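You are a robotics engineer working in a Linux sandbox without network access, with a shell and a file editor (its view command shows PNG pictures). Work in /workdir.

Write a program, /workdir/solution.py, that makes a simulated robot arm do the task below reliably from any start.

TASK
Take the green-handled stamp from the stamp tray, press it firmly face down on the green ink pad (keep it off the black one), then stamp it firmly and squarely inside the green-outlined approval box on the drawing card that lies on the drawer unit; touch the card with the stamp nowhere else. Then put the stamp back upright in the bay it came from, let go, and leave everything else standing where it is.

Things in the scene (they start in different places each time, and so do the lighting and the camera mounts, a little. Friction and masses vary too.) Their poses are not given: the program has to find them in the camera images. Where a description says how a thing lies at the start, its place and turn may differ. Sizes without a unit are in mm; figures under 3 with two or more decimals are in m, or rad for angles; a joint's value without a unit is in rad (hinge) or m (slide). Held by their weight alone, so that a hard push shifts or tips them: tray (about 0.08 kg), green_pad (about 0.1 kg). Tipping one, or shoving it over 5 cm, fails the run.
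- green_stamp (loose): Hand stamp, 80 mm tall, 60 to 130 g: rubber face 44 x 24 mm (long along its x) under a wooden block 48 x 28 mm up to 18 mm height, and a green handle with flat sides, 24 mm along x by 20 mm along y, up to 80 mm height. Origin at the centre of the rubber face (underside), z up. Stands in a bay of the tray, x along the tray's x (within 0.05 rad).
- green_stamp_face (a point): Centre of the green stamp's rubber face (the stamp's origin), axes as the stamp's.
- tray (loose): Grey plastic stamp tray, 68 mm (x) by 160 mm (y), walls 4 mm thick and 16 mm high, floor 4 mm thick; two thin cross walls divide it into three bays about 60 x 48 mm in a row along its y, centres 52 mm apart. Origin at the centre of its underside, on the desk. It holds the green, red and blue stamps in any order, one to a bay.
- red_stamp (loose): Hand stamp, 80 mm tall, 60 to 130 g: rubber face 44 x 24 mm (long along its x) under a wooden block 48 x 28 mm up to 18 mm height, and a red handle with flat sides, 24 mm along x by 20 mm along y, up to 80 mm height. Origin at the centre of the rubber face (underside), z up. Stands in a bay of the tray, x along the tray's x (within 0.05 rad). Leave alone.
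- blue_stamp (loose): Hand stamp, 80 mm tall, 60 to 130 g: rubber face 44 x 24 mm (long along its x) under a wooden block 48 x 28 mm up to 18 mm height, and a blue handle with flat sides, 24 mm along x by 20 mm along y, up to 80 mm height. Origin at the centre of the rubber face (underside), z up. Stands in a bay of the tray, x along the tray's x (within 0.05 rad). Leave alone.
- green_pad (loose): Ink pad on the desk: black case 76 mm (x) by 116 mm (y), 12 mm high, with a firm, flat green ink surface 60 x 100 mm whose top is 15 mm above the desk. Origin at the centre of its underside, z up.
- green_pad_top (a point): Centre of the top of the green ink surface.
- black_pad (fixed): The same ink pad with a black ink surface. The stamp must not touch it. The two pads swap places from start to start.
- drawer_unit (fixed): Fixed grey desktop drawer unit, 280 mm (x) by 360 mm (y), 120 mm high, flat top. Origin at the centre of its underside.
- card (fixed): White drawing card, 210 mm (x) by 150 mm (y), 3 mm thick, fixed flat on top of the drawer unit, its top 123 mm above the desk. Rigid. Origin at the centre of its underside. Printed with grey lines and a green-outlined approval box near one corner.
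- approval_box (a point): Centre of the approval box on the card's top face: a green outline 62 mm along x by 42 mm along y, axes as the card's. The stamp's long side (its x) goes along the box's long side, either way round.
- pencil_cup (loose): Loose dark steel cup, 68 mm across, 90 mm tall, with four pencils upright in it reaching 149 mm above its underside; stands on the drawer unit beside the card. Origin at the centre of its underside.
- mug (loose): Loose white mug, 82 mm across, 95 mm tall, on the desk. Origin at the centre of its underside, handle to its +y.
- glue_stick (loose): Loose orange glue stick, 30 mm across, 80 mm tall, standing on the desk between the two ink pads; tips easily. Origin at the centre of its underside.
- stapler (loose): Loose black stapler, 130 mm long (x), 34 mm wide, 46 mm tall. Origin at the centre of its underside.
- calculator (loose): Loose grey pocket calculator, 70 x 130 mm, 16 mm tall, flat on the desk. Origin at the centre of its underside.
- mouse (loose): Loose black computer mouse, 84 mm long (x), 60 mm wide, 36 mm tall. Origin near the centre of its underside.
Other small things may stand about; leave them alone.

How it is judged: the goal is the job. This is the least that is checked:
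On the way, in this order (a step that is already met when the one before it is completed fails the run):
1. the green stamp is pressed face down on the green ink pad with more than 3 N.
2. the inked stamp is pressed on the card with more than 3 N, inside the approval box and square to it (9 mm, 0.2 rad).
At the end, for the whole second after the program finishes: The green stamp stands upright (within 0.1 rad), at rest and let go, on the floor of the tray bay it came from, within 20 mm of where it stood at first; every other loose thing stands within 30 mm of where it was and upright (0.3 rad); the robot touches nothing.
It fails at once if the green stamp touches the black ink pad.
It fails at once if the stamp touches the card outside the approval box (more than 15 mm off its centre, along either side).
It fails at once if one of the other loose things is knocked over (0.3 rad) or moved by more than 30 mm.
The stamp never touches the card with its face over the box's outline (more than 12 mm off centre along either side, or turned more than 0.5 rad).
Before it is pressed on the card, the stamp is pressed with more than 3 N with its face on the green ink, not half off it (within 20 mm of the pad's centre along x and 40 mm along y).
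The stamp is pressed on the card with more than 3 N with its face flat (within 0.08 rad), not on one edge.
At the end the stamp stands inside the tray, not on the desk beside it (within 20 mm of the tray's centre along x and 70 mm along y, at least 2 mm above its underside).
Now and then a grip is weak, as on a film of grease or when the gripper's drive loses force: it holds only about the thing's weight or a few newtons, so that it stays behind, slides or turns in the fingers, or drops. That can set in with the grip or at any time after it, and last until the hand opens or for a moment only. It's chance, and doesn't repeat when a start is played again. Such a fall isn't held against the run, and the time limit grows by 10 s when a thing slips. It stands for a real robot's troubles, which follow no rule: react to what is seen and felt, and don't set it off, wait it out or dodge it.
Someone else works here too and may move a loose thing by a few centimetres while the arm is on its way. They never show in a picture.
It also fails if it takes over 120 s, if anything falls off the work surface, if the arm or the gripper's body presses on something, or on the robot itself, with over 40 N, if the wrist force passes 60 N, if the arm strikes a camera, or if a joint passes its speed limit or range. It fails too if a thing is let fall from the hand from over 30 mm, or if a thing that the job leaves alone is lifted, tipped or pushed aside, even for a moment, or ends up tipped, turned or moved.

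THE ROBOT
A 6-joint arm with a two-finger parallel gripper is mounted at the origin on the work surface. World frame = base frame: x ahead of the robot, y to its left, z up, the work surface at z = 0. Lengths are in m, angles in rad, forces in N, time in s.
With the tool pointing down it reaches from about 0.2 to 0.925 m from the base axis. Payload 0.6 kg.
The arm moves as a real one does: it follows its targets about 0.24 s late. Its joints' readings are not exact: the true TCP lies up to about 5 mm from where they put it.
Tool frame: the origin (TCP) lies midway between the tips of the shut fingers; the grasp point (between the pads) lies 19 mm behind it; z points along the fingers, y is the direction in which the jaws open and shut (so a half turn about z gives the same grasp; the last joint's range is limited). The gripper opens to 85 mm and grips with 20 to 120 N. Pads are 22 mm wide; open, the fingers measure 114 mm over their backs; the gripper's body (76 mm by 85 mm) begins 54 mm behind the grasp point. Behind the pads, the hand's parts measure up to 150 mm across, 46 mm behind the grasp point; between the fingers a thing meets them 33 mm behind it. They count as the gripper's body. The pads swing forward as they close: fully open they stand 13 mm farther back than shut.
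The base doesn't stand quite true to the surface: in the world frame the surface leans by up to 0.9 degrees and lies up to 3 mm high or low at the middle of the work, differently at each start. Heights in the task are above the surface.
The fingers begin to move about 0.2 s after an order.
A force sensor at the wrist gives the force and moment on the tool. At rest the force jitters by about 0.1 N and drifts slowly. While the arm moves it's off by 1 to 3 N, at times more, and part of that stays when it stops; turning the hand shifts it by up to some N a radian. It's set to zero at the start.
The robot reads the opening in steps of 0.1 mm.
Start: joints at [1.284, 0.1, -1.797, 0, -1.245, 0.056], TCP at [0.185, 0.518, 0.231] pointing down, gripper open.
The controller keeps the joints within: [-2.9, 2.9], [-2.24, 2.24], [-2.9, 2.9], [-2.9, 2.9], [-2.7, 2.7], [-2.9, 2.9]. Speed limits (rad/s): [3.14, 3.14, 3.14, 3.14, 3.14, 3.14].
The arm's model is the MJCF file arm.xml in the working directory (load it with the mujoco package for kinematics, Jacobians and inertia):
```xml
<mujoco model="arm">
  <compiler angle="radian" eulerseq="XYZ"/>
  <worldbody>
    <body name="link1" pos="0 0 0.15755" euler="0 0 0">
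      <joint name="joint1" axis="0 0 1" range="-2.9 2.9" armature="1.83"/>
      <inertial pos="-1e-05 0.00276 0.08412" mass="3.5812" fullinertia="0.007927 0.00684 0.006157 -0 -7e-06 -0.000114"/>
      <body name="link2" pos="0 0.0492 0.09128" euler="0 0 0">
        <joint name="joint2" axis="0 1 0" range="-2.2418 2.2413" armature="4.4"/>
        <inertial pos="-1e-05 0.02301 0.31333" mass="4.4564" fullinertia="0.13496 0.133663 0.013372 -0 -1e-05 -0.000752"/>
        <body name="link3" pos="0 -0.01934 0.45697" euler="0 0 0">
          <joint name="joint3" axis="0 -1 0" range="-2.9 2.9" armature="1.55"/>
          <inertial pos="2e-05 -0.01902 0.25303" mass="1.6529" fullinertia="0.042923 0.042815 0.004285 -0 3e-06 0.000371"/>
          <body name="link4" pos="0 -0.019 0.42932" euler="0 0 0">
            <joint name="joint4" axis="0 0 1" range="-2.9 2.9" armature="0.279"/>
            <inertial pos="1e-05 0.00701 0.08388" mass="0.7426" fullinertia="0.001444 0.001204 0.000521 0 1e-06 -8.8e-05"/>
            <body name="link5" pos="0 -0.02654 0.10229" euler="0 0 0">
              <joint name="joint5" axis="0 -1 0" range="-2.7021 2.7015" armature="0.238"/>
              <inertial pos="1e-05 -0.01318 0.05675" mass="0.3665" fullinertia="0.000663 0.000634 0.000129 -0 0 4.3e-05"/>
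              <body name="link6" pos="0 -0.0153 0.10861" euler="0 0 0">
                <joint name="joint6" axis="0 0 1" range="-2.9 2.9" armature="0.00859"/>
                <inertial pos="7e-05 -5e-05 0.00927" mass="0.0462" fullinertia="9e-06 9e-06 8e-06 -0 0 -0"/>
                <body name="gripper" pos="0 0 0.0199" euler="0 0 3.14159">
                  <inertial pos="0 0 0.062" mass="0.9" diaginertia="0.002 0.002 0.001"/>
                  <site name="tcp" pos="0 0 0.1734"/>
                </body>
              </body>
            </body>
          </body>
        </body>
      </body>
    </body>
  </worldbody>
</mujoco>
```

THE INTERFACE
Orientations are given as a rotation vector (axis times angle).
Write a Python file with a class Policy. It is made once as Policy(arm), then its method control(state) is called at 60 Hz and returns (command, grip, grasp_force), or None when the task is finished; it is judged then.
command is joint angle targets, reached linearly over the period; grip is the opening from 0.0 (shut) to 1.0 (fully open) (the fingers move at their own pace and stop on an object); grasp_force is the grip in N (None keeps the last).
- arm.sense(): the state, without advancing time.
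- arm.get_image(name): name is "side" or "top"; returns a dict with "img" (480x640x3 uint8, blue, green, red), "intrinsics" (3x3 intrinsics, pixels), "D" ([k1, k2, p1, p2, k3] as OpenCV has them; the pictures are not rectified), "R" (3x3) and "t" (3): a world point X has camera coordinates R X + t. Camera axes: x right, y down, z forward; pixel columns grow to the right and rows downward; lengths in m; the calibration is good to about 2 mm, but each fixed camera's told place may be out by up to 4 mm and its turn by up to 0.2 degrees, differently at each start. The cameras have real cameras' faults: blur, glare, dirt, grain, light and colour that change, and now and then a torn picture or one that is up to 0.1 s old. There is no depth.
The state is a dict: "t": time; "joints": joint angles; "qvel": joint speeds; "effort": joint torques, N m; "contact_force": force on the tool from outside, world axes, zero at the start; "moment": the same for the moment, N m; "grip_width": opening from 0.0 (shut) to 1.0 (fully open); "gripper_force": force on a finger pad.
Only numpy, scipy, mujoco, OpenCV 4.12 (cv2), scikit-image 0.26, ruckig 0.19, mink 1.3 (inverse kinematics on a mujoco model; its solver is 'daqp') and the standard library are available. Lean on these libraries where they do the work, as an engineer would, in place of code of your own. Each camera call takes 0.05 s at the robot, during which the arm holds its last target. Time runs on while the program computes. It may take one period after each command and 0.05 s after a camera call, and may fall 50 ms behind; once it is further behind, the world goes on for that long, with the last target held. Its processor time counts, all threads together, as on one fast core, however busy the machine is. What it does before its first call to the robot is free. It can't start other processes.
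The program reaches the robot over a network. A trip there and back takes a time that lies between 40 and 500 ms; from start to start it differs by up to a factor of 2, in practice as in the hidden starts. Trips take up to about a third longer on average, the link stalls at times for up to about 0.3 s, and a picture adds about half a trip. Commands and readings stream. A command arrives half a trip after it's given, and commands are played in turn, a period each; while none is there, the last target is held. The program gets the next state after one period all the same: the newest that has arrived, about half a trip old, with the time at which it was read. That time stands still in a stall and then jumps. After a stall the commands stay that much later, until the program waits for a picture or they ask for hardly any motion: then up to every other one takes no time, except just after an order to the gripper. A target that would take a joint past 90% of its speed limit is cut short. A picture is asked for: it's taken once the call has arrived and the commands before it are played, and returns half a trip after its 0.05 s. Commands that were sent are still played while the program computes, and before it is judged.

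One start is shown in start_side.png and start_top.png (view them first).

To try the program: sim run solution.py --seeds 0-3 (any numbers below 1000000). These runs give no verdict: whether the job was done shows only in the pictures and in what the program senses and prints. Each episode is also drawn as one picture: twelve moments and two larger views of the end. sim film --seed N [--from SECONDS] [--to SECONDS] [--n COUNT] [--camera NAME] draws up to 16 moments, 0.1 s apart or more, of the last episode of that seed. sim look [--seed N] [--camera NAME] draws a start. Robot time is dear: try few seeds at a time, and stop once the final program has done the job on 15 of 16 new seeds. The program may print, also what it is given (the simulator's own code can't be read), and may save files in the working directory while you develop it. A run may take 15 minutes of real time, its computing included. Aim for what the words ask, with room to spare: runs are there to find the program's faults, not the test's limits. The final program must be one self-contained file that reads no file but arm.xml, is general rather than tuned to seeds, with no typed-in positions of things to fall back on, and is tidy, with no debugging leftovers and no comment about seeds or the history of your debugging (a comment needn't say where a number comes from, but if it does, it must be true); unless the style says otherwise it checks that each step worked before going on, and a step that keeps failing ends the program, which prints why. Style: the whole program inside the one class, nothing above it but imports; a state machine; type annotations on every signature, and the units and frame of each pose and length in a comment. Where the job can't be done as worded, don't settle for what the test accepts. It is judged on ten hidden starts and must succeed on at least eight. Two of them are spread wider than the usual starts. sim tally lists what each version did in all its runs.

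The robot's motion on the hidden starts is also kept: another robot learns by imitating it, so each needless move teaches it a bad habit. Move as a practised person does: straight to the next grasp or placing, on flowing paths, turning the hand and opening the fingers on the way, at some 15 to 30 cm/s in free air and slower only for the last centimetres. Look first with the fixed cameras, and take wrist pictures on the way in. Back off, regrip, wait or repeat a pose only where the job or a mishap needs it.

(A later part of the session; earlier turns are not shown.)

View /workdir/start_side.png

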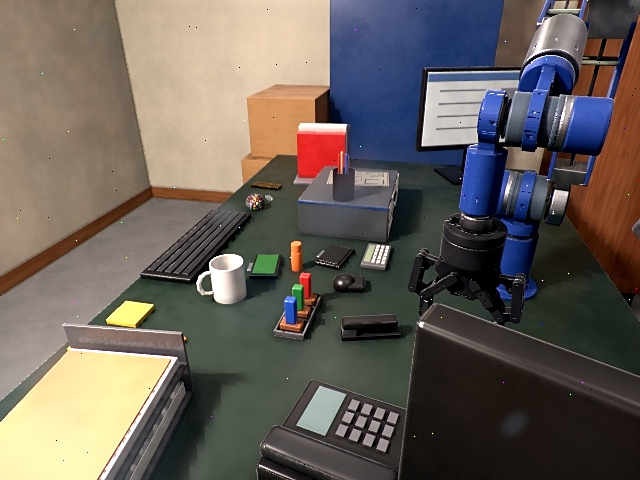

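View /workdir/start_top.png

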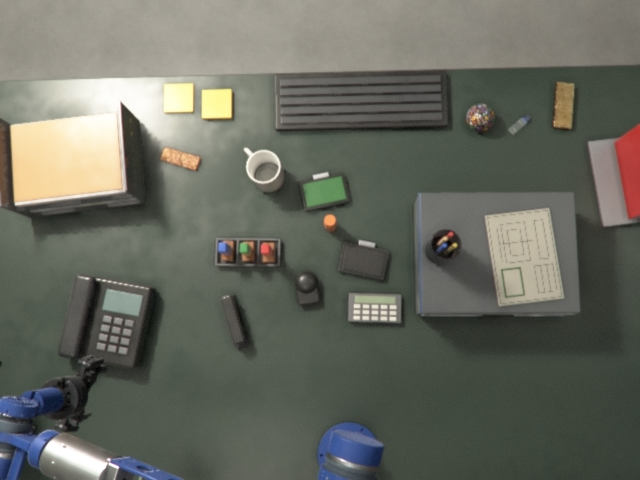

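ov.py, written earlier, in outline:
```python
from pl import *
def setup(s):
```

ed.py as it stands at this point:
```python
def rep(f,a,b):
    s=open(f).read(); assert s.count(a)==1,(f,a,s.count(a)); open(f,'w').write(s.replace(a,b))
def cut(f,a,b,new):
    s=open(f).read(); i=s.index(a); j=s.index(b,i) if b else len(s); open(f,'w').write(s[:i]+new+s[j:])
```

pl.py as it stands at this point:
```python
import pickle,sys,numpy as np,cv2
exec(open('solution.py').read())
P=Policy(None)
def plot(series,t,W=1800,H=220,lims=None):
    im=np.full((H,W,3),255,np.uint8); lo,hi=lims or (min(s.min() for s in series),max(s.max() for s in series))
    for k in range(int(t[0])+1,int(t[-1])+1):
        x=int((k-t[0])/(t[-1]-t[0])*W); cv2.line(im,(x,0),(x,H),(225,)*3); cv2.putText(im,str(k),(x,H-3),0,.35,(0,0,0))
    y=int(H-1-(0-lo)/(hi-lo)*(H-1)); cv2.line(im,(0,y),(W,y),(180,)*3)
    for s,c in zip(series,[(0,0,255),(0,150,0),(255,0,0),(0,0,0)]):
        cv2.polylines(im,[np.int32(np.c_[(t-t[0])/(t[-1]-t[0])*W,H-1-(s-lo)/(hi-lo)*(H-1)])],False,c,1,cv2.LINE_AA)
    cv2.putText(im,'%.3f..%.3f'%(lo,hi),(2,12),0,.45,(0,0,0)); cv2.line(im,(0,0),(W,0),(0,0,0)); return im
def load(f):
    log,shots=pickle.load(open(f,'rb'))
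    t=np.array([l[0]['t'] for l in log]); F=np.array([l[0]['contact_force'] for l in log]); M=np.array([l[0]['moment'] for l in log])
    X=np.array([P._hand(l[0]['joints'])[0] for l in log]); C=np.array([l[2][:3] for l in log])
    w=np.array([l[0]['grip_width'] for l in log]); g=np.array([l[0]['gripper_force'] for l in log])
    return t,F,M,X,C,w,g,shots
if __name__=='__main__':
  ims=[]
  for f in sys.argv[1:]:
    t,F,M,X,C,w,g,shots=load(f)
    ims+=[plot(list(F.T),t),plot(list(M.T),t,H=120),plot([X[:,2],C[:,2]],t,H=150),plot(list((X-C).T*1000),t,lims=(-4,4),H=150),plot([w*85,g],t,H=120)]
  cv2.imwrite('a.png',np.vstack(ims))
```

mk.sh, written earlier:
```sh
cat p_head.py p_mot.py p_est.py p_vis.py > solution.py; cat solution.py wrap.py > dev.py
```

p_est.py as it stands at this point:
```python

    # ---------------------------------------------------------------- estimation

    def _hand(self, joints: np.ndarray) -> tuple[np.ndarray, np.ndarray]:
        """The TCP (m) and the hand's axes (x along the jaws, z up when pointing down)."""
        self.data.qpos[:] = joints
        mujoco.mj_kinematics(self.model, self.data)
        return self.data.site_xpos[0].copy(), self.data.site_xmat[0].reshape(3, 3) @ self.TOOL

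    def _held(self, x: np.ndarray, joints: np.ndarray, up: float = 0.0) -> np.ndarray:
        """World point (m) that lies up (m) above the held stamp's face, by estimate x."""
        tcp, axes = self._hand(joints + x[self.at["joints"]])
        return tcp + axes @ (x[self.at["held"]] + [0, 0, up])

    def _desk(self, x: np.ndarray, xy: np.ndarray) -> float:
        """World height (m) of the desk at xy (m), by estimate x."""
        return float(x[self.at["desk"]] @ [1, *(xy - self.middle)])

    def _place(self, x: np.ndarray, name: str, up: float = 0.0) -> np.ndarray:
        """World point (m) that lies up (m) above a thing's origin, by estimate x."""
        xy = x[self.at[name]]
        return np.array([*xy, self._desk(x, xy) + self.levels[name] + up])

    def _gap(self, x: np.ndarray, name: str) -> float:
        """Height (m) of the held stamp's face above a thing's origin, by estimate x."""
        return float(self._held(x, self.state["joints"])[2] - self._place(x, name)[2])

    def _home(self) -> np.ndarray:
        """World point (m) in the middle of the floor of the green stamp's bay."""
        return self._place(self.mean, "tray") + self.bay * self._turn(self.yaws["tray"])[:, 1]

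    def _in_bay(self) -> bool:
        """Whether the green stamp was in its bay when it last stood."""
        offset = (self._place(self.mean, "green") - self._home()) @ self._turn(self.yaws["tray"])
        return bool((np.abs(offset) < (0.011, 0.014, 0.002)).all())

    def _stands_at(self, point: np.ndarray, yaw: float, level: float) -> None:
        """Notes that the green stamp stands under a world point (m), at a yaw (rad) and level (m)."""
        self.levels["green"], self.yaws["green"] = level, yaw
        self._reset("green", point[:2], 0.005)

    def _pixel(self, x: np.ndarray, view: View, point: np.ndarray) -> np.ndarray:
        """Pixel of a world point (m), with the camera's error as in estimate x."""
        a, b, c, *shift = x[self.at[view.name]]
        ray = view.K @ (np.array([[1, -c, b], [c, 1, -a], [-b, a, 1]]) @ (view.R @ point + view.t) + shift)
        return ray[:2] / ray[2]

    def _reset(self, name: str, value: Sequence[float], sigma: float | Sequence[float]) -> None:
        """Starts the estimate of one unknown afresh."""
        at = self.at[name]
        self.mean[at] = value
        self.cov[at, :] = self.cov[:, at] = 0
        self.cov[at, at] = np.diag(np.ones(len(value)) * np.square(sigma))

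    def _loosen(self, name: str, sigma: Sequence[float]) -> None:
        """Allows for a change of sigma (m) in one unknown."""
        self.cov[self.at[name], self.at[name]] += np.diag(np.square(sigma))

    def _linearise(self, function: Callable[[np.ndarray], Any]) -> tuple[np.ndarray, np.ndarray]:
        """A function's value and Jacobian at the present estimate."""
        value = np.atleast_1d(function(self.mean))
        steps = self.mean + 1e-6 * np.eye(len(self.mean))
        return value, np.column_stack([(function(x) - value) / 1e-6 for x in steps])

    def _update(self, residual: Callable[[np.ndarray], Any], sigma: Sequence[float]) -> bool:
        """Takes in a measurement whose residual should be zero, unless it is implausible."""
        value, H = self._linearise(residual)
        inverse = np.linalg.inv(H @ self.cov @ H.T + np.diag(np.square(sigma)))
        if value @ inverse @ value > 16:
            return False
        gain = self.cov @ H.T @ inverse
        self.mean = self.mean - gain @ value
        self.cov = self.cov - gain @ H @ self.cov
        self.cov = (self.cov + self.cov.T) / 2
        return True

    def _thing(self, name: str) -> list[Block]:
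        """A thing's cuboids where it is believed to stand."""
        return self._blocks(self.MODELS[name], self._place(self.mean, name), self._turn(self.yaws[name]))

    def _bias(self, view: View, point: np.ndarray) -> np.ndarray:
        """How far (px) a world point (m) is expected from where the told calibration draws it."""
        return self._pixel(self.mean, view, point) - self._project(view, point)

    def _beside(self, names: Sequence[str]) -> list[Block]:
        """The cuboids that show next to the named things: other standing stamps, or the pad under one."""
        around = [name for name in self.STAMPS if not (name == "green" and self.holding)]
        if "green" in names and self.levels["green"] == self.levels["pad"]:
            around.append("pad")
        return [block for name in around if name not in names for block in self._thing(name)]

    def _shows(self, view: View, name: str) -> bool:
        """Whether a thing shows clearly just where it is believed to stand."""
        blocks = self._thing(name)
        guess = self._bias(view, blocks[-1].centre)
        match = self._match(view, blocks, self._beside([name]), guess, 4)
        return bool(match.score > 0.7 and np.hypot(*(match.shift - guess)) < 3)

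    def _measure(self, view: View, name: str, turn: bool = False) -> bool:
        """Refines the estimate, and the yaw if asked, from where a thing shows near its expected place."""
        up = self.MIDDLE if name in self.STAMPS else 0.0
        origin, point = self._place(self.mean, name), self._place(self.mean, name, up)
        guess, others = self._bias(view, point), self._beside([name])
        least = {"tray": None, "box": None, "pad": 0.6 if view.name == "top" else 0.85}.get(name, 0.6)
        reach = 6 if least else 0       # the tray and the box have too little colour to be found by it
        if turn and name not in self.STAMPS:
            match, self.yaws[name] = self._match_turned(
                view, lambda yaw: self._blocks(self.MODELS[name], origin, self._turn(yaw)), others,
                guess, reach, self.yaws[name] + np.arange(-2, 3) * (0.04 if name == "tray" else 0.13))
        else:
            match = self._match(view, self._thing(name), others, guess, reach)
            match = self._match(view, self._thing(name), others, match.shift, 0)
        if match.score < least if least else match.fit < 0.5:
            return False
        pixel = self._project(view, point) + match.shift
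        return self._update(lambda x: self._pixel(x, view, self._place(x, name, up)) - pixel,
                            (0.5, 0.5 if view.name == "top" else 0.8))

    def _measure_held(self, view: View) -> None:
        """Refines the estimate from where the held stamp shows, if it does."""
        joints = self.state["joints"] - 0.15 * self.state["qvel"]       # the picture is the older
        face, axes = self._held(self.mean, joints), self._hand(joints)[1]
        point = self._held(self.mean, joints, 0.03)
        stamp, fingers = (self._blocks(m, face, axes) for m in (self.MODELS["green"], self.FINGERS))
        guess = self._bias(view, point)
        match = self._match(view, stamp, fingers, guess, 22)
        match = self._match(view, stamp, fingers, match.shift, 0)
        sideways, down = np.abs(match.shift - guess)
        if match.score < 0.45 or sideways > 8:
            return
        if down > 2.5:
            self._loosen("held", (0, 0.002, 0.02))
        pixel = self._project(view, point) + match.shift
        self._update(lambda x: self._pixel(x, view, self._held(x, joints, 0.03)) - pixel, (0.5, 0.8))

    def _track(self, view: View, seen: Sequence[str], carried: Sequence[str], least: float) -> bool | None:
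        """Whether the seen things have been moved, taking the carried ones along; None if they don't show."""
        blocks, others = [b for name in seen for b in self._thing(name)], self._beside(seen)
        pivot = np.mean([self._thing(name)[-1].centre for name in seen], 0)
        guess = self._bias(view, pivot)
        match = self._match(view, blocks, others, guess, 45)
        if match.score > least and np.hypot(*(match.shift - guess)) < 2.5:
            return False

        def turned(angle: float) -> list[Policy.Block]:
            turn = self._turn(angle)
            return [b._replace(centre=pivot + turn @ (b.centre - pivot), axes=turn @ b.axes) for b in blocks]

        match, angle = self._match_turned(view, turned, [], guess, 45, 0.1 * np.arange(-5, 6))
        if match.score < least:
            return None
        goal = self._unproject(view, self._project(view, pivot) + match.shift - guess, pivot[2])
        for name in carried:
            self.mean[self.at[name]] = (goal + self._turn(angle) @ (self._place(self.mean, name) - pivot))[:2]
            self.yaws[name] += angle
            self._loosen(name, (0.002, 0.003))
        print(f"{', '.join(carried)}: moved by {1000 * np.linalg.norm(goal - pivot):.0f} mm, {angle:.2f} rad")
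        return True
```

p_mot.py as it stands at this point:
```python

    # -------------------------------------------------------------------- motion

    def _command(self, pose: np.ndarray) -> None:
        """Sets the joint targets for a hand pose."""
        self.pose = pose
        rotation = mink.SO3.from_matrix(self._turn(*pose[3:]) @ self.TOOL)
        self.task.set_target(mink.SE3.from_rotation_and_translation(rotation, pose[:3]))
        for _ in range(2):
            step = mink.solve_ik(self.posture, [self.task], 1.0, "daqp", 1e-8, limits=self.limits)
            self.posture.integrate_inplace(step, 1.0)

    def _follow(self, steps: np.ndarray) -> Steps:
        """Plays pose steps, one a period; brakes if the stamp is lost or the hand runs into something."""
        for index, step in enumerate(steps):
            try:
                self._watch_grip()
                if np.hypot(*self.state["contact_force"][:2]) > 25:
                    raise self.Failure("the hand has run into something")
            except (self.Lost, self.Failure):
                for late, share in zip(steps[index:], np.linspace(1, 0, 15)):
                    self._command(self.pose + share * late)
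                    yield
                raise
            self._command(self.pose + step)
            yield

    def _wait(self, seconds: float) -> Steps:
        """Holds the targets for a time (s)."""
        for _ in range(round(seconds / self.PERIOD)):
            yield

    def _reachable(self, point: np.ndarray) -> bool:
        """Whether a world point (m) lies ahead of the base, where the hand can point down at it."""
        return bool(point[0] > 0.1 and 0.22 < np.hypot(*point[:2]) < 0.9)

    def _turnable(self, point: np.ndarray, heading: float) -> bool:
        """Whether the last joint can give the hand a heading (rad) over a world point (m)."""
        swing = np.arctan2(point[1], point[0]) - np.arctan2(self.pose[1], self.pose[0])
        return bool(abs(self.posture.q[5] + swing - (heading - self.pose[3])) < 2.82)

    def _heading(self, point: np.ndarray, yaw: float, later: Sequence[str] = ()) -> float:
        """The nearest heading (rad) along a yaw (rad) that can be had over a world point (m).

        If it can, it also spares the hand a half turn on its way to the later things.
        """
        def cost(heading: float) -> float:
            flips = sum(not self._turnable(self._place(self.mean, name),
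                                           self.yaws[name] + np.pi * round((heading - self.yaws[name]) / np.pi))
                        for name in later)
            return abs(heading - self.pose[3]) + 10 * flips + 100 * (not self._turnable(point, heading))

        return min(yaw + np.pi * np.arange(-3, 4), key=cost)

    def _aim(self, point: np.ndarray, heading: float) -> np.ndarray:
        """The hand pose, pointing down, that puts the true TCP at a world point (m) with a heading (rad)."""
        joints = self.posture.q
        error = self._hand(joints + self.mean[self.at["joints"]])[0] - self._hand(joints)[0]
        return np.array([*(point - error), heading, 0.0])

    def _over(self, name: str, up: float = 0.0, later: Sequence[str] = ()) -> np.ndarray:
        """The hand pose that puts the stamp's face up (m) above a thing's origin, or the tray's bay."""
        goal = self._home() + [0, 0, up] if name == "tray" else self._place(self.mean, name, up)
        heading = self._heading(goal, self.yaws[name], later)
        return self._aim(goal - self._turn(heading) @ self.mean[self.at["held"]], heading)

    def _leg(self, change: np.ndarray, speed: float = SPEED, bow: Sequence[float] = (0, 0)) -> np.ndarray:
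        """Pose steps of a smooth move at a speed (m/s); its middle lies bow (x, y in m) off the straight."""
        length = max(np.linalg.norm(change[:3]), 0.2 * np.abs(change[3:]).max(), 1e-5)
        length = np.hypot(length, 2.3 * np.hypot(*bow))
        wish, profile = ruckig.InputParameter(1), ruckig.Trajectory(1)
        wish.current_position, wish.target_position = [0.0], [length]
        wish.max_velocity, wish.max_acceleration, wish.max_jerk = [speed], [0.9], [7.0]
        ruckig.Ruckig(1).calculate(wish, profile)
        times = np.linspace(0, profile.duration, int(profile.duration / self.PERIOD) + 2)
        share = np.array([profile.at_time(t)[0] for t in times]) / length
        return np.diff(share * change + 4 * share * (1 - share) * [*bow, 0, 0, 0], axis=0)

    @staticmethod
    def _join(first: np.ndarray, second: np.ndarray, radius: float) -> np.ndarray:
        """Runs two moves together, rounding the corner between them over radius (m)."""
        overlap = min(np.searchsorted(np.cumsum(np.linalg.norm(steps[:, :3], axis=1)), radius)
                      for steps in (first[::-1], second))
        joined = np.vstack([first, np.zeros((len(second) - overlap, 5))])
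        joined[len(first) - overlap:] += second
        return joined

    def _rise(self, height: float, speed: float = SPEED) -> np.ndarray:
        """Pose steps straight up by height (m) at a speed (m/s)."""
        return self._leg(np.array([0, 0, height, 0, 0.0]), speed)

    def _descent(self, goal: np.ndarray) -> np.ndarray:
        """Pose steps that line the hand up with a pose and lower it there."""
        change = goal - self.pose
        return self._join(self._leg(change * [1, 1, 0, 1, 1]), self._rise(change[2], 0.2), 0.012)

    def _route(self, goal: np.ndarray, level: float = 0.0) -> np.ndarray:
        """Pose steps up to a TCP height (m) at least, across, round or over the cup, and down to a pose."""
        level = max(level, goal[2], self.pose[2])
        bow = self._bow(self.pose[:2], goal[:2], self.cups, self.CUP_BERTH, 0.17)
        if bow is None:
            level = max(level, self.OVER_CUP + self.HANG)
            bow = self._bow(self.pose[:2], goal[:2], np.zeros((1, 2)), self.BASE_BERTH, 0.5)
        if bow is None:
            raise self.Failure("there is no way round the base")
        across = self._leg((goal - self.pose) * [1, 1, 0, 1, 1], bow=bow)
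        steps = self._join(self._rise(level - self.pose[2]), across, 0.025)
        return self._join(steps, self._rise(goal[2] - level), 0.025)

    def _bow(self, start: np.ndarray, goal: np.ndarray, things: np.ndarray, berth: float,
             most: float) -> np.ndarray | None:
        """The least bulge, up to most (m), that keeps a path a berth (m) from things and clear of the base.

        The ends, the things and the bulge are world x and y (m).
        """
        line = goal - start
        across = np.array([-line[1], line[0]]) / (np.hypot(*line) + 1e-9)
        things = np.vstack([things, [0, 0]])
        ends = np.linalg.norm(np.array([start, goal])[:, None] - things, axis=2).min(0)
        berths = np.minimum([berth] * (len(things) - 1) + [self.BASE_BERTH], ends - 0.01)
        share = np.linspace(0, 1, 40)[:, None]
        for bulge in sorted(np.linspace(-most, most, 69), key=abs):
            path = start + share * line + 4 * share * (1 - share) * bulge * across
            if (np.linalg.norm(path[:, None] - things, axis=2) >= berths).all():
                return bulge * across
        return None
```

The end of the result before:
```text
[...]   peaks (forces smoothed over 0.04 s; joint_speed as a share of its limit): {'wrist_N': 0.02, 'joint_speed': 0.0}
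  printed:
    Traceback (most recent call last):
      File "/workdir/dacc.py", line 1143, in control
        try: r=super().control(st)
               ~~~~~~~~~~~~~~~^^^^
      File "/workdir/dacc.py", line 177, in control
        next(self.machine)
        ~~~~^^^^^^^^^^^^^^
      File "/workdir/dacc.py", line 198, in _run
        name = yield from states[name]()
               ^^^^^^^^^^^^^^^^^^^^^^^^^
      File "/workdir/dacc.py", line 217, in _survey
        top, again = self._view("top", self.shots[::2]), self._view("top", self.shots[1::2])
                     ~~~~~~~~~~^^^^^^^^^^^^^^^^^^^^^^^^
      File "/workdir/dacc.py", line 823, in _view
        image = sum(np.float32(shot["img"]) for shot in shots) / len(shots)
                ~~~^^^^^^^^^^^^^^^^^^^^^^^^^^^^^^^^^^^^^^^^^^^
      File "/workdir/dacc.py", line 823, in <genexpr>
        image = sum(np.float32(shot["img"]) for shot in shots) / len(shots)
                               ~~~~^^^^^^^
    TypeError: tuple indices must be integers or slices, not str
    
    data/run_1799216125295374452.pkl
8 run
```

```bash
cd /workdir; rm data/run_17992161*; sed -i 's/s\.shots/s.pics/g' wrap.py; sh mk.sh; cat dev.py acc.py > dacc.py; F(){ grep -v -e 'upd _measure [a-z]* \(side\|top\).*True' -e drawn; }; sim run dacc.py --seeds 11 | F | tee o.txt; grep -q ACCURACY o.txt && sim run dacc.py --seeds 12-18 | F
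```

```text
seed 11: ran (26.53 s, 1.2 s of it while the program computed)
  peaks (forces smoothed over 0.04 s; joint_speed as a share of its limit): {'wrist_N': 25.74, 'joint_speed': 0.26}
  printed:
    survey: not found: box
    survey: not found: box
      t6.9 track ['green', 'red', 'blue'] side [-0.1  0.1] [0.93 0.85]
      t11.2 upd _measure_held  side [-0.6  -0.96] True [0.84 0.78]
      t11.2 track ['pad'] side [ 0.1 -0.1] [0.97 0.87]
      t13.2 felt pad in 1.2 s [ 0.5 -0.1  0.3] sd [1.6 1.8 1.6]
      t16.6 upd _measure_held  side [ 0.71 -0.77] True [0.52 0.76]
      t18.6 felt box in 1.4 s [ 0.  -0.   0.3] sd [1.9 2.4 2. ]
    ACCURACY mm [1.4 5.3] rad -0.016 [0.68 0.82]
    Done: inked, stamped and put back.
    data/run_1799216138070391209.pkl
1 run
seed 12: ran (25.01 s, 0.72 s of it while the program computed)
  peaks (forces smoothed over 0.04 s; joint_speed as a share of its limit): {'wrist_N': 16.06, 'joint_speed': 0.28}
  printed:
      t4.9 track ['green', 'red', 'blue'] side [-0.2 -0. ] [0.84 0.64]
      t8.6 track ['pad'] top [-0.1  0. ] [0.93 0.73]
      t11.3 felt pad in 1.2 s [0.8 0.  2.5] sd [2.9 1.9 1.9]
      t14.6 upd _measure_held  side [ 1.76 -0.18] True [0.57 0.82]
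      t16.9 felt box in 1.5 s [ 0.3 -0.2  0.2] sd [2.2 2.3 1.8]
    ACCURACY mm [-0.2  5.4] rad -0.014 [0.63 0.84]
    Done: inked, stamped and put back.
    data/run_1799216159789273534.pkl
seed 13: ran (25.95 s, 0.82 s of it while the program computed)
  peaks (forces smoothed over 0.04 s; joint_speed as a share of its limit): {'wrist_N': 16.71, 'joint_speed': 0.25}; upsets: ['green_pad was moved 32 mm at 7.8 s']
  printed:
      t0.8 upd _measure pad side [-3.47  1.97] False [0.87 0.6 ]
      t4.1 track ['green', 'red', 'blue'] side [ 0.1 -0. ] [0.94 0.91]
      t8.9 upd _measure_held  side [-0.07 -0.55] True [0.95 0.88]
      t8.9 track ['pad'] side [ 8.2 -2.2] [0.96 0.78]
    pad: moved by 27 mm, 0.07 rad
      t12.4 felt pad in 2.3 s [ 0.2 -0.2 -3.7] sd [3.  3.6 2.9]
      t15.9 upd _measure_held  side [ 0.31 -0.2 ] True [0.69 0.88]
      t18.1 felt box in 1.5 s [ 0.2 -0.3  1.5] sd [1.9 2.2 2.6]
    ACCURACY mm [1.1 3.2] rad -0.052 [0.88 0.86]
    Done: inked, stamped and put back.
    data/run_1799216159787938373.pkl
seed 14: ran (22.89 s, 0.73 s of it while the program computed)
  peaks (forces smoothed over 0.04 s; joint_speed as a share of its limit): {'wrist_N': 16.53, 'joint_speed': 0.25}
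  printed:
      t4.1 track ['green', 'red', 'blue'] side [0.1 0. ] [0.77 0.79]
      t8.3 upd _measure_held  side [-0.66 -0.31] True [0.85 0.82]
      t8.3 track ['pad'] side [-0.3 -0.3] [0.96 0.82]
      t10.2 felt pad in 1.1 s [ 0.7 -0.1  2.1] sd [1.7 1.5 1.8]
      t13.5 upd _measure_held  side [-0.26 -0.5 ] True [0.52 0.77]
      t15.5 felt box in 1.4 s [ 0.1 -0.1 -0.1] sd [1.8 1.9 2.1]
    ACCURACY mm [1.2 0.9] rad -0.031 [0.54 0.91]
    Done: inked, stamped and put back.
    data/run_1799216159769747020.pkl
seed 15: ran (27.12 s, 0.7 s of it while the program computed)
  peaks (forces smoothed over 0.04 s; joint_speed as a share of its limit): {'wrist_N': 19.12, 'joint_speed': 0.3}
  printed:
      t4.6 track ['green', 'red', 'blue'] side [0. 0.] [0.83 0.65]
      t9.2 upd _measure_held  side [-1.02 -1.35] True [0.71 0.87]
      t9.2 track ['pad'] side [-0.6  0.9] [0.84 0.84]
      t12.4 felt pad in 2.3 s [ 0.3 -0.1 -4.1] sd [2.  1.8 2.2]
      t16.3 upd _measure_held  side [-0.45 -0.64] True [0.76 0.86]
      t19.0 felt box in 2.1 s [-0.  0. -3.] sd [1.9 2.3 2.5]
    ACCURACY mm [0.1 4.8] rad 0.035 [0.56 0.85]
    Done: inked, stamped and put back.
    data/run_1799216159806909596.pkl
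seed 16: ran (23.72 s, 0.88 s of it while the program computed)
  peaks (forces smoothed over 0.04 s; joint_speed as a share of its limit): {'wrist_N': 20.28, 'joint_speed': 0.29}; upsets: ['green_pad was moved 20 mm at 7.7 s']
  printed:
      t4.1 track ['green', 'red', 'blue'] side [-0.  0.] [0.87 0.8 ]
      t8.8 upd _measure_held  side [ 0.32 -0.23] True [0.83 0.69]
      t8.8 track ['pad'] side [-6.  -1.6] [0.94 0.87]
    pad: moved by 23 mm, -0.00 rad
      t11.4 felt pad in 1.3 s [ 0.5 -0.   0.8] sd [2.8 3.5 2.3]
      t14.8 upd _measure_held  side [ 0.54 -0.23] True [0.78 0.9 ]
      t16.6 felt box in 1.2 s [ 0.3 -0.2  2.7] sd [1.9 2.2 3. ]
    ACCURACY mm [0.2 3. ] rad -0.027 [0.63 0.82]
    Done: inked, stamped and put back.
    data/run_1799216175896510824.pkl
seed 17: ran (24.08 s, 0.72 s of it while the program computed)
  peaks (forces smoothed over 0.04 s; joint_speed as a share of its limit): {'wrist_N': 17.6, 'joint_speed': 0.22}
  printed:
      t4.3 track ['green', 'red', 'blue'] side [ 0.1 -0.1] [0.94 0.9 ]
      t8.5 upd _measure_held  side [-1.83 -0.04] True [0.95 0.85]
      t8.5 track ['pad'] side [-0.  -0.1] [0.92 0.8 ]
      t10.8 felt pad in 1.4 s [ 0.4 -0.1 -0.7] sd [1.7 1.6 1.5]
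      t14.1 upd _measure_held  side [0.18 0.16] True [0.65 0.88]
      t16.5 felt box in 1.8 s [ 0.   0.  -1.5] sd [1.8 2.  2.2]
    ACCURACY mm [-1.4  3.6] rad -0.016 [0.89 0.85]
    Done: inked, stamped and put back.
    data/run_1799216178148043875.pkl
seed 18: ran (26.0 s, 0.91 s of it while the program computed)
  peaks (forces smoothed over 0.04 s; joint_speed as a share of its limit): {'wrist_N': 17.25, 'joint_speed': 0.29}; upsets: ['green_pad was moved 35 mm at 7.7 s']
  printed:
      t0.8 upd _measure pad side [-3.23  3.19] False [0.86 0.59]
      t4.2 track ['green', 'red', 'blue'] side [-0.1  0.1] [0.94 0.84]
      t8.0 track ['pad'] top [ -6.  -11.9] [0.98 0.85]
    pad: moved by 35 mm, -0.00 rad
      t10.9 felt pad in 1.3 s [0.7 0.1 2.6] sd [2.9 2.3 2.5]
      t15.5 upd _measure_held  side [ 0.32 -0.08] True [0.49 0.87]
      t18.3 felt box in 2.2 s [ 0.  -0.1 -2.8] sd [2.1 2.5 3.4]
    ACCURACY mm [-1.7  5.1] rad -0.046 [0.82 0.79]
    Done: inked, stamped and put back.
    data/run_1799216179575447396.pkl
7 run
```

```bash
cd /workdir; cat > t10.py <<'E'
from ov import *
import glob
ims=[]; J=[]
for f in sorted(glob.glob('data/run_17992161*')):
    t,F,M,X,C,w,g,shots=load(f); s=shots[-1]; setup(s); P.levels=s[7]; v=P._view('top',[x[1] for x in shots[-2:]])
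    o=P._place(P.mean,'green'); b=P._bias(v,o); bl=P._thing('green'); A=P._turn(P.yaws['box']); out=[]
    for own,oth in ((bl,[]),(bl,P._thing('box')),(bl[1:],bl[:1]+P._thing('box'))):
        m=P._match(v,own,oth,b,4); m=P._match(v,own,oth,m.shift,0); m=P._match(v,own,oth,m.shift,0)
        out.append(np.round((P._unproject(v,P._project(v,o)+m.shift-b,o[2])-P._place(P.mean,'box'))@A*1000,1)[:2])
    print(out,np.round(P.mean[P.at['joints']]*1000,1))
    v=v._replace(image=np.float32(s[1]['img']))
    ims.append(tile(v,[P._thing('box')[0]]+bl,b,'',Z=9,W=52,H=52))
cv2.imwrite('a.png',np.vstack([np.hstack(ims[i:i+4]) for i in range(0,len(ims),4)]))
for f in sorted(glob.glob('data/run_17992145*')+glob.glob('data/run_17992148*')[:1]+glob.glob('data/run_17992161*')):
    t,F,M,X,C,w,g,shots=load(f); m=shots[-1][3]; J.append([*m[P.at['joints']],*m[P.at['top']],*m[P.at['side']]])
J=np.array(J)*1000; print(np.round(J.mean(0),1),'\n',np.round(J.std(0),1),len(J))
log,_=pickle.load(open(f,'rb')); print([np.round(l[0]['effort'],1) for l in log[::300]])
E
python t10.py
```

View /workdir/a.png

```text
[array([1.7, 5.8]), array([0.3, 6.5]), array([2. , 5.5])] [ 0.7  0.4 -1.   0.4 -0.4  0. ]
[array([1.2, 0.9]), array([1.3, 1.3]), array([1.1, 1. ])] [-0.1  0.  -0.4 -0.  -0.2  0. ]
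[array([0.6, 3.3]), array([0.8, 1.9]), array([0.7, 3.1])] [ 0.2 -0.1 -0.4  0.1 -0.2  0. ]
[array([0. , 5.4]), array([-0.6,  6.3]), array([0.3, 4.9])] [ 1.1  0.1  0.5  0.5  0.4 -0. ]
[array([-0. ,  5.6]), array([0.8, 4.1]), array([0.4, 4.3])] [-0.1  0.2 -1.1  0.  -0.6 -0. ]
[array([0.3, 3. ]), array([0.5, 4.1]), array([0.6, 3. ])] [ 0.4 -0.3  0.2  0.2  0.2 -0. ]
[array([-1.6,  3.4]), array([-0.8,  2.8]), array([-1.6,  3.5])] [ 0.2  0.1 -0.8  0.2 -0.6  0. ]
[array([-2.4,  5.7]), array([-4.1,  5.5]), array([-2.7,  5.7])] [ 0.1  0.4 -0.1  0.1  0.  -0. ]
[ 0.9 -0.  -0.1  0.4 -0.1  0.  -0.5 -0.2 -0.1 -0.2  0.5 -0.  -0.3 -0.6
 -0.2 -0.2  0.3  0.2] 
 [1.1 0.3 0.7 0.5 0.4 0.  1.2 0.5 0.5 0.5 1.1 0.2 0.8 0.9 0.3 1.1 1.  0.3] 15
[array([  0.2, -17. ,  14.8,  -0.4,   0. ,  -0. ]), array([ -1. , -19.4,  15.4,  -0.3,  -0.2,  -0.1]), array([ -2. , -29.7,  14. ,  -0.4,   0.1,  -0.1]), array([ -0.9, -13. ,   9.5,  -0.3,   2.2,  -0.1]), array([  0.1, -15.1,  13.6,  -0.1,   0. ,  -0.1])]
```

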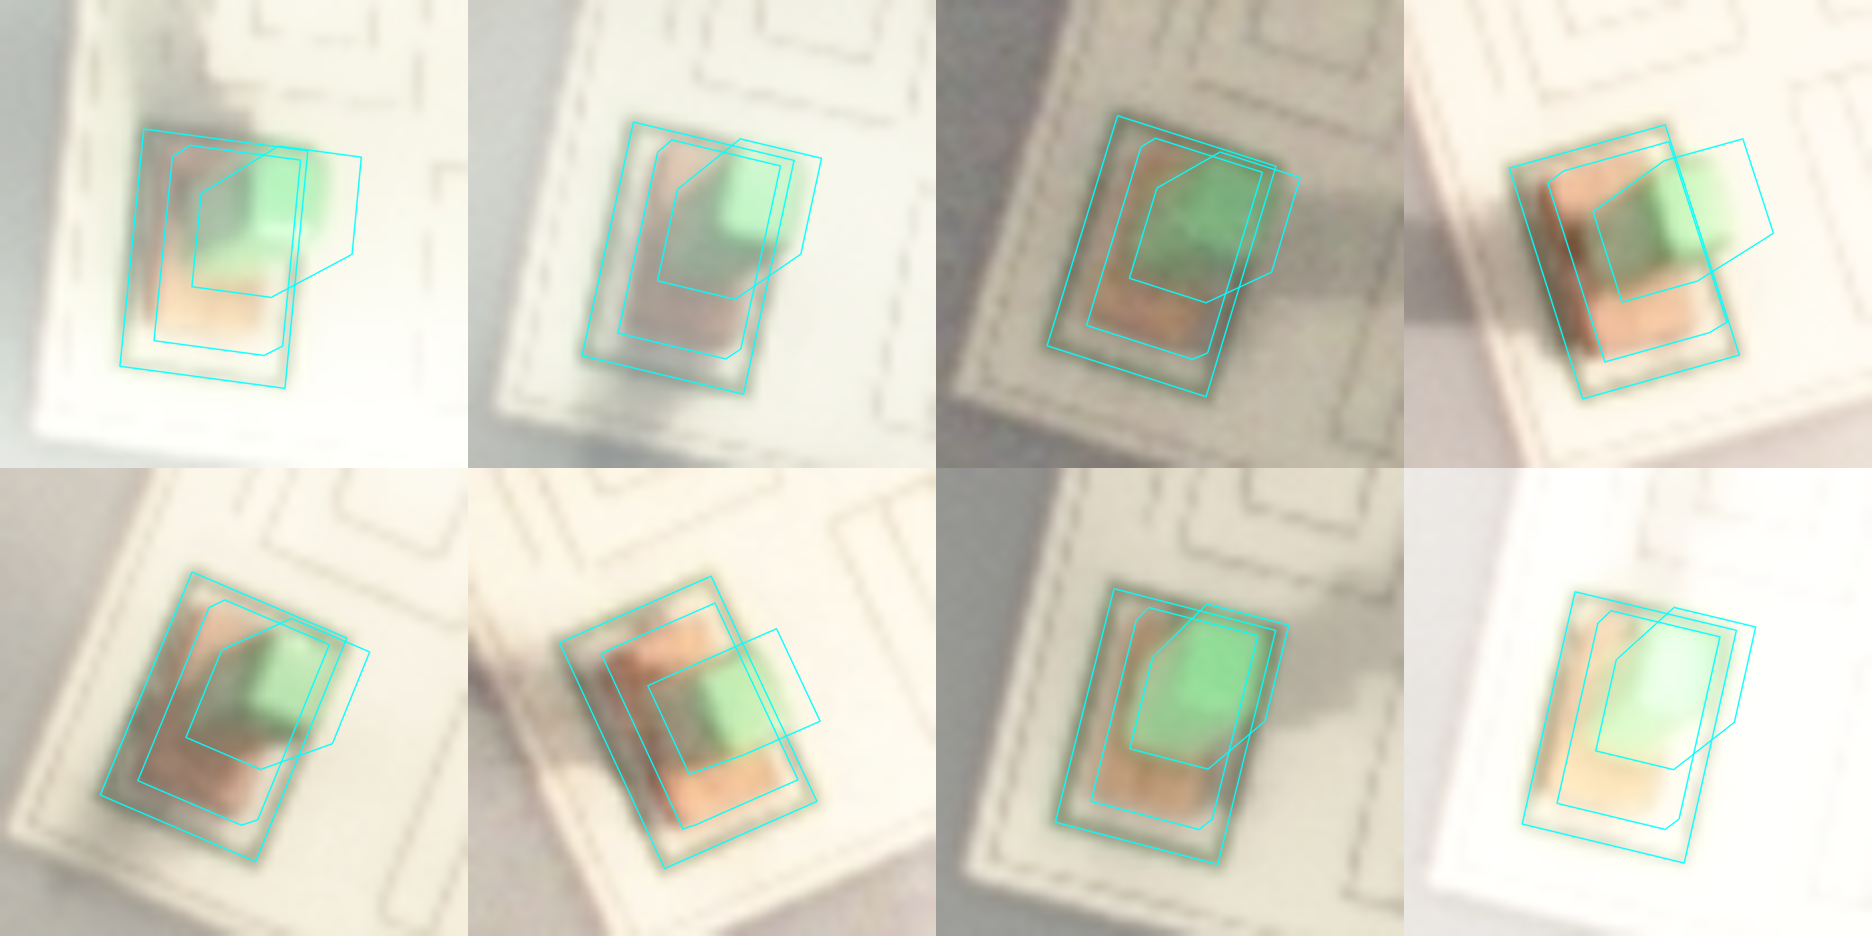

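```bash
cd /workdir; cat > t11.py <<'E'
from ov import *
import glob
np.set_printoptions(precision=1,suppress=True,linewidth=200)
def fit(v,n,o,yaw,oth):
    bl=P._blocks(P.MODELS[n],o,P._turn(yaw)); m=P._match(v,bl,oth,np.zeros(2),6); m=P._match(v,bl,oth,m.shift,0)
    return P._unproject(v,P._project(v,o+[0,0,.05])+m.shift,o[2]+.05)-[0,0,.05]
for f in sorted(glob.glob('data/run_17992161*')):
    log,shots=pickle.load(open(f,'rb')); g=np.array([l[0]['gripper_force'] for l in log]); fz=np.array([l[0]['contact_force'][2] for l in log])
    i=np.argmax(g>25); j=len(g)-1-np.argmax(g[::-1]>20); j0=j
    while fz[j0]>3: j0-=1
    (t0,A0),(t1,A1),(t2,_)=P._hand(log[i][0]['joints']),P._hand(log[j0][0]['joints']),P._hand(log[j][0]['joints'])
    k=[n for n,s in enumerate(shots) if s[6][0]>.3][0]
    v=setup(shots[0][:3]+shots[k][3:]); P.levels=dict(P.LEVELS); m0=P.mean.copy(); est0=P._place(P.mean,'green')
    p0=fit(v,'green',est0,P.yaws['green'],P._beside(['green']))
    s=shots[-1]; v=setup(s); P.levels=s[7]; o=P._place(P.mean,'green'); p1=fit(v,'green',o,P.yaws['green'],[])
    e0=(p0-t0)@A0; e1=(p1-t1)@A1
    held=[x for x in shots if .2<x[2]['grip_width']<.32][-1][3][P.at['held']]
    print('pick',t0[:2]*1000,'top-tcp world',(p0-t0)[:2]*1000,'card',t1[:2]*1000,(p1-t1)[:2]*1000,'hand y',round(e0[1]*1000,1),round(e1[1]*1000,1),'ekf held',held*1000,'defl',(t2-t1)*1000,'z',round(t0[2]*1000,1),round(t1[2]*1000-119,1))
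E
python t11.py
```

```text
pick [467.6 273. ] top-tcp world [-6.8 -2.6] card [ 507.5 -407. ] [-3.6  5.3] hand y -4.6 4.7 ekf held [ -0.   -0.5 -43.5] defl [ 0.1 -0.1 -0.1] z 45.7 49.4
pick [607.4 293.5] top-tcp world [-3.9 -1. ] card [ 551.5 -308.3] [-1.7  0.7] hand y 0.0 0.3 ekf held [ -0.   -0.7 -44.5] defl [ 0.1 -0.1 -0.1] z 47.2 50.5
pick [445.4 280. ] top-tcp world [-0.1  1.2] card [ 489.  -333.3] [3.4 3.8] hand y 1.1 4.7 ekf held [ -0.    0.1 -41. ] defl [ 0.3 -0.4 -0.3] z 47.5 44.8
pick [536.7 211.9] top-tcp world [-2.7 -0.1] card [ 538.2 -353. ] [1.2 4.1] hand y -0.7 3.6 ekf held [ -0.   -0.8 -44.8] defl [ 0.2 -0.2 -0.1] z 47.1 51.2
pick [528.7 291.2] top-tcp world [-0.6  0.1] card [ 427.9 -362.7] [0.8 5.6] hand y -0.2 5.5 ekf held [ -0.    0.9 -40.6] defl [ 0.1 -0.1 -0.1] z 46.4 39.1
pick [588.9 381.9] top-tcp world [-2.9 -0.7] card [ 391.6 -279.4] [-2.1  2.5] hand y -1.0 3.1 ekf held [  0.   -0.8 -43.4] defl [ 0.3 -0.2 -0.2] z 46.2 51.4
pick [526.6 246.5] top-tcp world [-7.1  2.3] card [ 573. -273.] [-6.5  6.1] hand y 1.6 4.3 ekf held [ -0.1  -1.  -42.8] defl [ 0.1 -0.  -0.1] z 50.7 44.8
pick [431.4 295.8] top-tcp world [ 0.1 -1.6] card [ 543.6 -311.6] [-0.5  4.7] hand y -1.5 4.5 ekf held [ -0.   -0.7 -44. ] defl [ 0.1 -0.1 -0.1] z 46.4 46.5
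```

```bash
cd /workdir; python - <<'E'
from ed import *
rep('p_est.py','''    def _held(self''','''    def _true_hand(self, x: np.ndarray, joints: np.ndarray) -> tuple[np.ndarray, np.ndarray]:
        """Like _hand, but with the joints' offsets and their sag under the arm's weight, by estimate x."""
        self.data.qpos[:] = joints
        mujoco.mj_forward(self.model, self.data)
        return self._hand(joints + x[self.at["joints"]] - (self.SAG + x[self.at["sag"]]) * self.data.qfrc_bias)

    def _held(self''')
rep('p_est.py','self._hand(joints + x[self.at["joints"]])\n','self._true_hand(x, joints)\n')
rep('p_mot.py','''        joints = self.posture.q
        error = self._hand(joints + self.mean[self.at["joints"]])[0] - self._hand(joints)[0]
''','''        error = self._true_hand(self.mean, self.posture.q)[0] - self._hand(self.posture.q)[0]
''')
rep('p_head.py','''        "desk": ''','''        "sag": [0.00005],                       # true less usual give of the joints, rad / (N m)
        "desk": ''')
rep('p_head.py','''    TOOL =''','''    SAG = 0.0002            # rad / (N m), usual give of a joint that its reading does not show
    TOOL =''')
E
sh mk.sh
cat > t12.py <<'E'
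from pl import *
import glob,io,contextlib
from multiprocessing import Pool
np.set_printoptions(precision=1,suppress=True,linewidth=200)
class R(Policy):
    ll=0
    def _update(s,f,sig):
        v,H=s._linearise(f); S=H@s.cov@H.T+np.diag(np.square(sig)); s.ll+=min(v@np.linalg.solve(S,v),16); return super()._update(f,sig)
def one(a):
    f,c=a; log,shots=pickle.load(open(f,'rb')); k=[n for n,s in enumerate(shots) if s[6][0]>.3][0]; it=iter(shots[:k])
    class A:
        def get_image(s,n): return next(it)[1]
        def sense(s): return log[0][0]
    P=R(A()); P.SAG=c
    with contextlib.redirect_stdout(io.StringIO()):
        while P.opening>.08: P.control(log[0][0])
    g=np.array([l[0]['gripper_force'] for l in log]); t=np.array([l[0]['t'] for l in log]); fz=np.array([l[0]['contact_force'][2] for l in log])
    i=np.argmax(g>27); P.state=log[i][0]; P._close=lambda:iter(()); list(P._grip()); P.holding=True; P.ll=0
    ev=[(s[2]['t'],'look',s) for s in shots if s[0]=='side' and .2<s[2]['grip_width']<.32]
    on=np.flatnonzero((fz[1:]>7.5)&(fz[:-1]<=7.5)&(t[1:]>t[i]+2)); on=[o for n,o in enumerate(on) if n==0 or o-on[n-1]>100][:2]
    ev+=[(t[o+6],n,log[o+6][0]) for o,n in zip(on,('pad','box'))]; err=None
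    for _,n,s in sorted(ev,key=lambda e:e[0]):
        if n=='look': P.state=s[2]; P._measure_held(P._view('side',[s[1]]))
        else:
            P.state=s
            if n=='box': face=P._held(P.mean,s['joints']); m=P.mean.copy()
            P._update(lambda x:P._gap(x,n),(.0007,))
    if '17992161' in f:
        v=P._view('top',[x[1] for x in shots[-2:]]); P.mean=m; b=P._bias(v,face); bl=P._blocks(P.MODELS['green'],face,P._turn(P.yaws['box']))
        mm=P._match(v,bl,[],b,6); mm=P._match(v,bl,[],mm.shift,0); err=(P._unproject(v,P._project(v,face)+mm.shift-b,face[2])-face)[:2]*1000
    return P.ll,err
if __name__=='__main__':
    fs=sorted(glob.glob('data/run_17992145*')+glob.glob('data/run_17992161*'))
    with Pool(4) as p:
        for c in (0,1e-4,2e-4,3e-4,4e-4,5e-4):
            r=p.map(one,[(f,c) for f in fs]); E=np.array([e for _,e in r if e is not None])
            print(c,round(sum(l for l,_ in r),1),'mean',E.mean(0),'sd',E.std(0),E.T.round(1).tolist())
E
OMP_NUM_THREADS=1 python t12.py
```

```text
0 82.8 mean [0.5 3.9] sd [1.7 1.5] [[2.6, 1.4, 1.3, -2.0, 2.6, -1.4, -0.4, -0.4], [5.4, 0.7, 3.4, 5.6, 4.2, 3.8, 3.3, 5.2]]
0.0001 85.4 mean [0.8 3. ] sd [1.6 1.3] [[3.2, 1.7, 1.3, -1.2, 2.7, -0.9, -0.2, -0.3], [3.8, 0.1, 2.8, 4.4, 3.2, 2.9, 2.5, 4.5]]
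0.0002 98.7 mean [1.1 2.2] sd [1.4 1.1] [[3.4, 1.9, 1.2, -0.4, 2.8, -0.7, 0.0, 0.3], [2.7, -0.4, 2.3, 3.2, 2.3, 2.1, 1.8, 3.3]]
0.0003 122.1 mean [1.4 1.3] sd [1.4 1.1] [[4.1, 2.1, 1.3, 0.1, 2.7, -0.4, 0.2, 0.8], [1.2, -1.1, 1.8, 2.2, 1.5, 1.3, 0.9, 2.7]]
0.0004 145.4 mean [1.6 0.4] sd [1.3 0.9] [[4.2, 2.3, 1.3, 0.8, 2.8, -0.2, 0.5, 1.1], [-0.1, -1.7, 1.3, 1.1, 0.5, 0.5, 0.2, 1.4]]
0.0005 186.3 mean [ 1.9 -0.5] sd [1.4 1. ] [[4.9, 2.4, 1.4, 1.4, 2.9, 0.1, 0.7, 1.5], [-1.6, -2.3, 0.7, 0.1, -0.4, -0.2, -0.5, 0.5]]
```

```bash
cd /workdir; python - <<'E'
s=open('t12.py').read()
s=s.replace("s.ll+=min(v@np.linalg.solve(S,v),16);","s.ll+=min(v@np.linalg.solve(S,v),16); s.res.append((sys._getframe(1).f_code.co_name,getattr(sys._getframe(1).f_locals.get('view'),'name',''),s.tag,v*(1000 if sig[0]<.1 else 1),min(v@np.linalg.solve(S,v),16)));")
s=s.replace("    ll=0\n","""    ll=0; tag=''; sc=0; rad=0
    def _view(s,n,sh):
        v=super()._view(n,sh)
        if n=='top': K=v.K.copy(); K[0,0]*=1+s.sc; K[1,1]*=1+s.sc; v=v._replace(K=K)
        return v
    def _true_hand(s,x,j):
        p,A=super()._true_hand(x,j); p[:2]*=1+s.rad/np.hypot(*p[:2]); return p,A
""")
s=s.replace("P.SAG=c","P.SAG,P.sc,P.rad=c; P.res=[]").replace("P.ll=0\n","\n").replace("        if n=='look':","        P.tag=n if n!='look' else 'box' if s[6][1]<-.17 else 'pad' if s[6][2]<.2 else 'tray'\n        if n=='look':").replace("return P.ll,err","return (P.ll,P.res),err")
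s=s.replace("(0,1e-4,2e-4,3e-4,4e-4,5e-4)","((0,0,0),(3e-4,0,0),(0,-.004,0),(0,-.007,0),(0,0,-.003))")
s=s.replace("sum(l for l,_ in r)","sum(l[0] for l,_ in r)").replace(",E.T.round(1).tolist())",""")
            G={}
            for (l,res),_ in r:
                seen=set()
                for a,b,c_,v,q in res:
                    if (a,b,c_) not in seen: G.setdefault((a,b,c_),[]).append([*v,q]); seen.add((a,b,c_))
            for k,v in G.items():
                if k[0]!='_grip' and k[1]!='top': print('     ',k,len(v),np.round(np.mean(v,0),2).tolist(),np.round(np.std(v,0),2).tolist()[:-1])""")
open('t12.py','w').write(s)
E
OMP_NUM_THREADS=1 python t12.py
```

```text
(0, 0, 0) 164.5 mean [0.5 3.9] sd [1.7 1.5]
      ('_measure', 'side', '') 14 [1.14, 0.24, 1.59] [1.64, 1.51]
      ('one', '', 'pad') 14 [-0.75, 1.04] [2.2]
      ('_measure_held', 'side', 'box') 14 [0.52, -0.16, 1.18] [0.65, 0.4]
      ('one', '', 'box') 14 [-0.73, 0.55] [2.18]
      ('_measure_held', 'side', 'tray') 5 [-1.84, 0.55, 5.05] [0.83, 0.65]
      ('_measure_held', 'side', 'pad') 9 [-0.37, 0.05, 2.07] [1.03, 1.0]
(0.0003, 0, 0) 204.9 mean [1.4 1.3] sd [1.4 1.1]
      ('_measure', 'side', '') 14 [1.14, 0.24, 1.59] [1.64, 1.51]
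      ('one', '', 'pad') 14 [-0.92, 1.76] [2.94]
      ('_measure_held', 'side', 'box') 14 [0.59, -0.04, 1.86] [0.86, 0.64]
      ('one', '', 'box') 14 [-0.19, 1.7] [3.61]
      ('_measure_held', 'side', 'tray') 5 [-1.79, 0.92, 5.8] [0.81, 0.78]
      ('_measure_held', 'side', 'pad') 9 [0.5, 0.53, 2.04] [1.01, 0.93]
(0, -0.004, 0) 200.9 mean [0.4 1.5] sd [1.5 1.5]
      ('_measure', 'side', '') 14 [0.74, 0.87, 1.88] [1.65, 1.91]
      ('one', '', 'pad') 14 [-0.29, 0.95] [2.19]
      ('_measure_held', 'side', 'box') 14 [0.59, -0.34, 1.65] [0.68, 0.59]
      ('one', '', 'box') 14 [-0.49, 0.58] [2.26]
      ('_measure_held', 'side', 'tray') 5 [-1.95, 0.56, 5.51] [0.92, 0.62]
      ('_measure_held', 'side', 'pad') 9 [-0.37, -0.0, 2.0] [0.99, 1.0]
(0, -0.007, 0) 172.0 mean [ 0.3 -0.2] sd [1.6 1.4]
      ('_measure', 'side', '') 14 [0.58, 1.05, 1.71] [1.58, 1.74]
      ('one', '', 'pad') 14 [-0.21, 1.09] [2.34]
      ('_measure_held', 'side', 'box') 14 [0.59, -0.31, 1.54] [0.71, 0.45]
      ('one', '', 'box') 14 [-0.36, 0.54] [2.21]
      ('_measure_held', 'side', 'tray') 5 [-1.97, 0.55, 5.64] [0.95, 0.63]
      ('_measure_held', 'side', 'pad') 9 [-0.35, -0.03, 2.03] [1.01, 1.0]
(0, 0, -0.003) 162.1 mean [1.3 1.4] sd [1.3 1.2]
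      ('_measure', 'side', '') 14 [1.14, 0.24, 1.59] [1.64, 1.51]
      ('one', '', 'pad') 14 [-0.61, 0.96] [2.13]
      ('_measure_held', 'side', 'box') 14 [0.71, 0.07, 1.62] [0.79, 0.39]
      ('one', '', 'box') 14 [-0.59, 0.51] [2.13]
      ('_measure_held', 'side', 'tray') 5 [-1.49, 0.51, 3.53] [0.72, 0.62]
      ('_measure_held', 'side', 'pad') 9 [0.52, 0.39, 2.14] [0.96, 0.94]
```

```bash
cd /workdir; python - <<'E'
from ed import *
cut('p_est.py','    def _true_hand','    def _held(self','''    def _true_hand(self, x: np.ndarray, joints: np.ndarray) -> tuple[np.ndarray, np.ndarray]:
        """Like _hand, but with the errors of the joint readings and of the reach, by estimate x."""
        tcp, axes = self._hand(joints + x[self.at["joints"]])
        tcp[:2] *= 1 - (self.SHORTFALL + x[self.at["reach"]]) / np.hypot(*tcp[:2])
        return tcp, axes

''')
rep('p_head.py','''        "sag": [0.00005],                       # true less usual give of the joints, rad / (N m)
''','''        "reach": [0.001],                       # true less usual shortfall of the reach, m
''')
rep('p_head.py','''    SAG = 0.0002            # rad / (N m), usual give of a joint that its reading does not show
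''','''    SHORTFALL = 0.003       # m, by which the hand usually stands nearer the base than its readings say
    PICTURE_AGE = 0.15      # s, times the joints' speeds: how far a picture is behind the settling arm
''')
rep('p_est.py','''0.15 * self.state["qvel"]       # the picture is the older''','self.PICTURE_AGE * self.state["qvel"]')
s=open('t12.py').read()
s=s.replace("P.SAG,P.sc,P.rad=c","P.SHORTFALL,P.PICTURE_AGE=c").replace("((0,0,0),(3e-4,0,0),(0,-.004,0),(0,-.007,0),(0,0,-.003))","((.003,0),(.003,.15),(.003,.3),(.003,.45),(.004,.3),(.002,.3))")
open('t12.py','w').write(s)
E
sh mk.sh; OMP_NUM_THREADS=1 python t12.py | grep -v -e "'one'" -e "'_measure'"
```

```text
(0.003, 0) 179.9 mean [1.3 1.4] sd [1.5 1.3]
      ('_measure_held', 'side', 'box') 14 [0.75, 0.04, 1.96] [0.89, 0.46]
      ('_measure_held', 'side', 'tray') 5 [-1.98, 0.75, 6.14] [0.89, 0.67]
      ('_measure_held', 'side', 'pad') 9 [0.48, 0.27, 1.98] [0.92, 0.98]
(0.003, 0.15) 162.1 mean [1.2 1.5] sd [1.3 1.3]
      ('_measure_held', 'side', 'box') 14 [0.7, 0.05, 1.57] [0.79, 0.38]
      ('_measure_held', 'side', 'tray') 5 [-1.52, 0.51, 3.59] [0.71, 0.61]
      ('_measure_held', 'side', 'pad') 9 [0.52, 0.39, 2.11] [0.96, 0.94]
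(0.003, 0.3) 155.0 mean [1.2 1.5] sd [1.2 1.2]
      ('_measure_held', 'side', 'box') 14 [0.67, 0.05, 1.5] [0.8, 0.38]
      ('_measure_held', 'side', 'tray') 5 [-1.03, 0.3, 1.94] [0.63, 0.62]
      ('_measure_held', 'side', 'pad') 9 [0.55, 0.51, 2.31] [1.02, 0.92]
(0.003, 0.45) 158.6 mean [1.  1.6] sd [1.3 1.3]
      ('_measure_held', 'side', 'box') 14 [0.63, 0.08, 1.77] [0.9, 0.49]
      ('_measure_held', 'side', 'tray') 5 [-0.57, 0.08, 1.19] [0.67, 0.62]
      ('_measure_held', 'side', 'pad') 9 [0.6, 0.62, 2.63] [1.12, 0.9]
(0.004, 0.3) 160.2 mean [1.4 0.7] sd [1.2 1.1]
      ('_measure_held', 'side', 'box') 14 [0.74, 0.11, 1.73] [0.87, 0.39]
      ('_measure_held', 'side', 'tray') 5 [-0.94, 0.3, 1.75] [0.62, 0.62]
      ('_measure_held', 'side', 'pad') 9 [0.87, 0.63, 2.7] [1.0, 0.89]
(0.002, 0.3) 153.1 mean [0.9 2.4] sd [1.4 1.3]
      ('_measure_held', 'side', 'box') 14 [0.6, -0.0, 1.39] [0.76, 0.39]
      ('_measure_held', 'side', 'tray') 5 [-1.15, 0.3, 2.23] [0.65, 0.63]
      ('_measure_held', 'side', 'pad') 9 [0.26, 0.4, 2.08] [1.04, 0.92]
```

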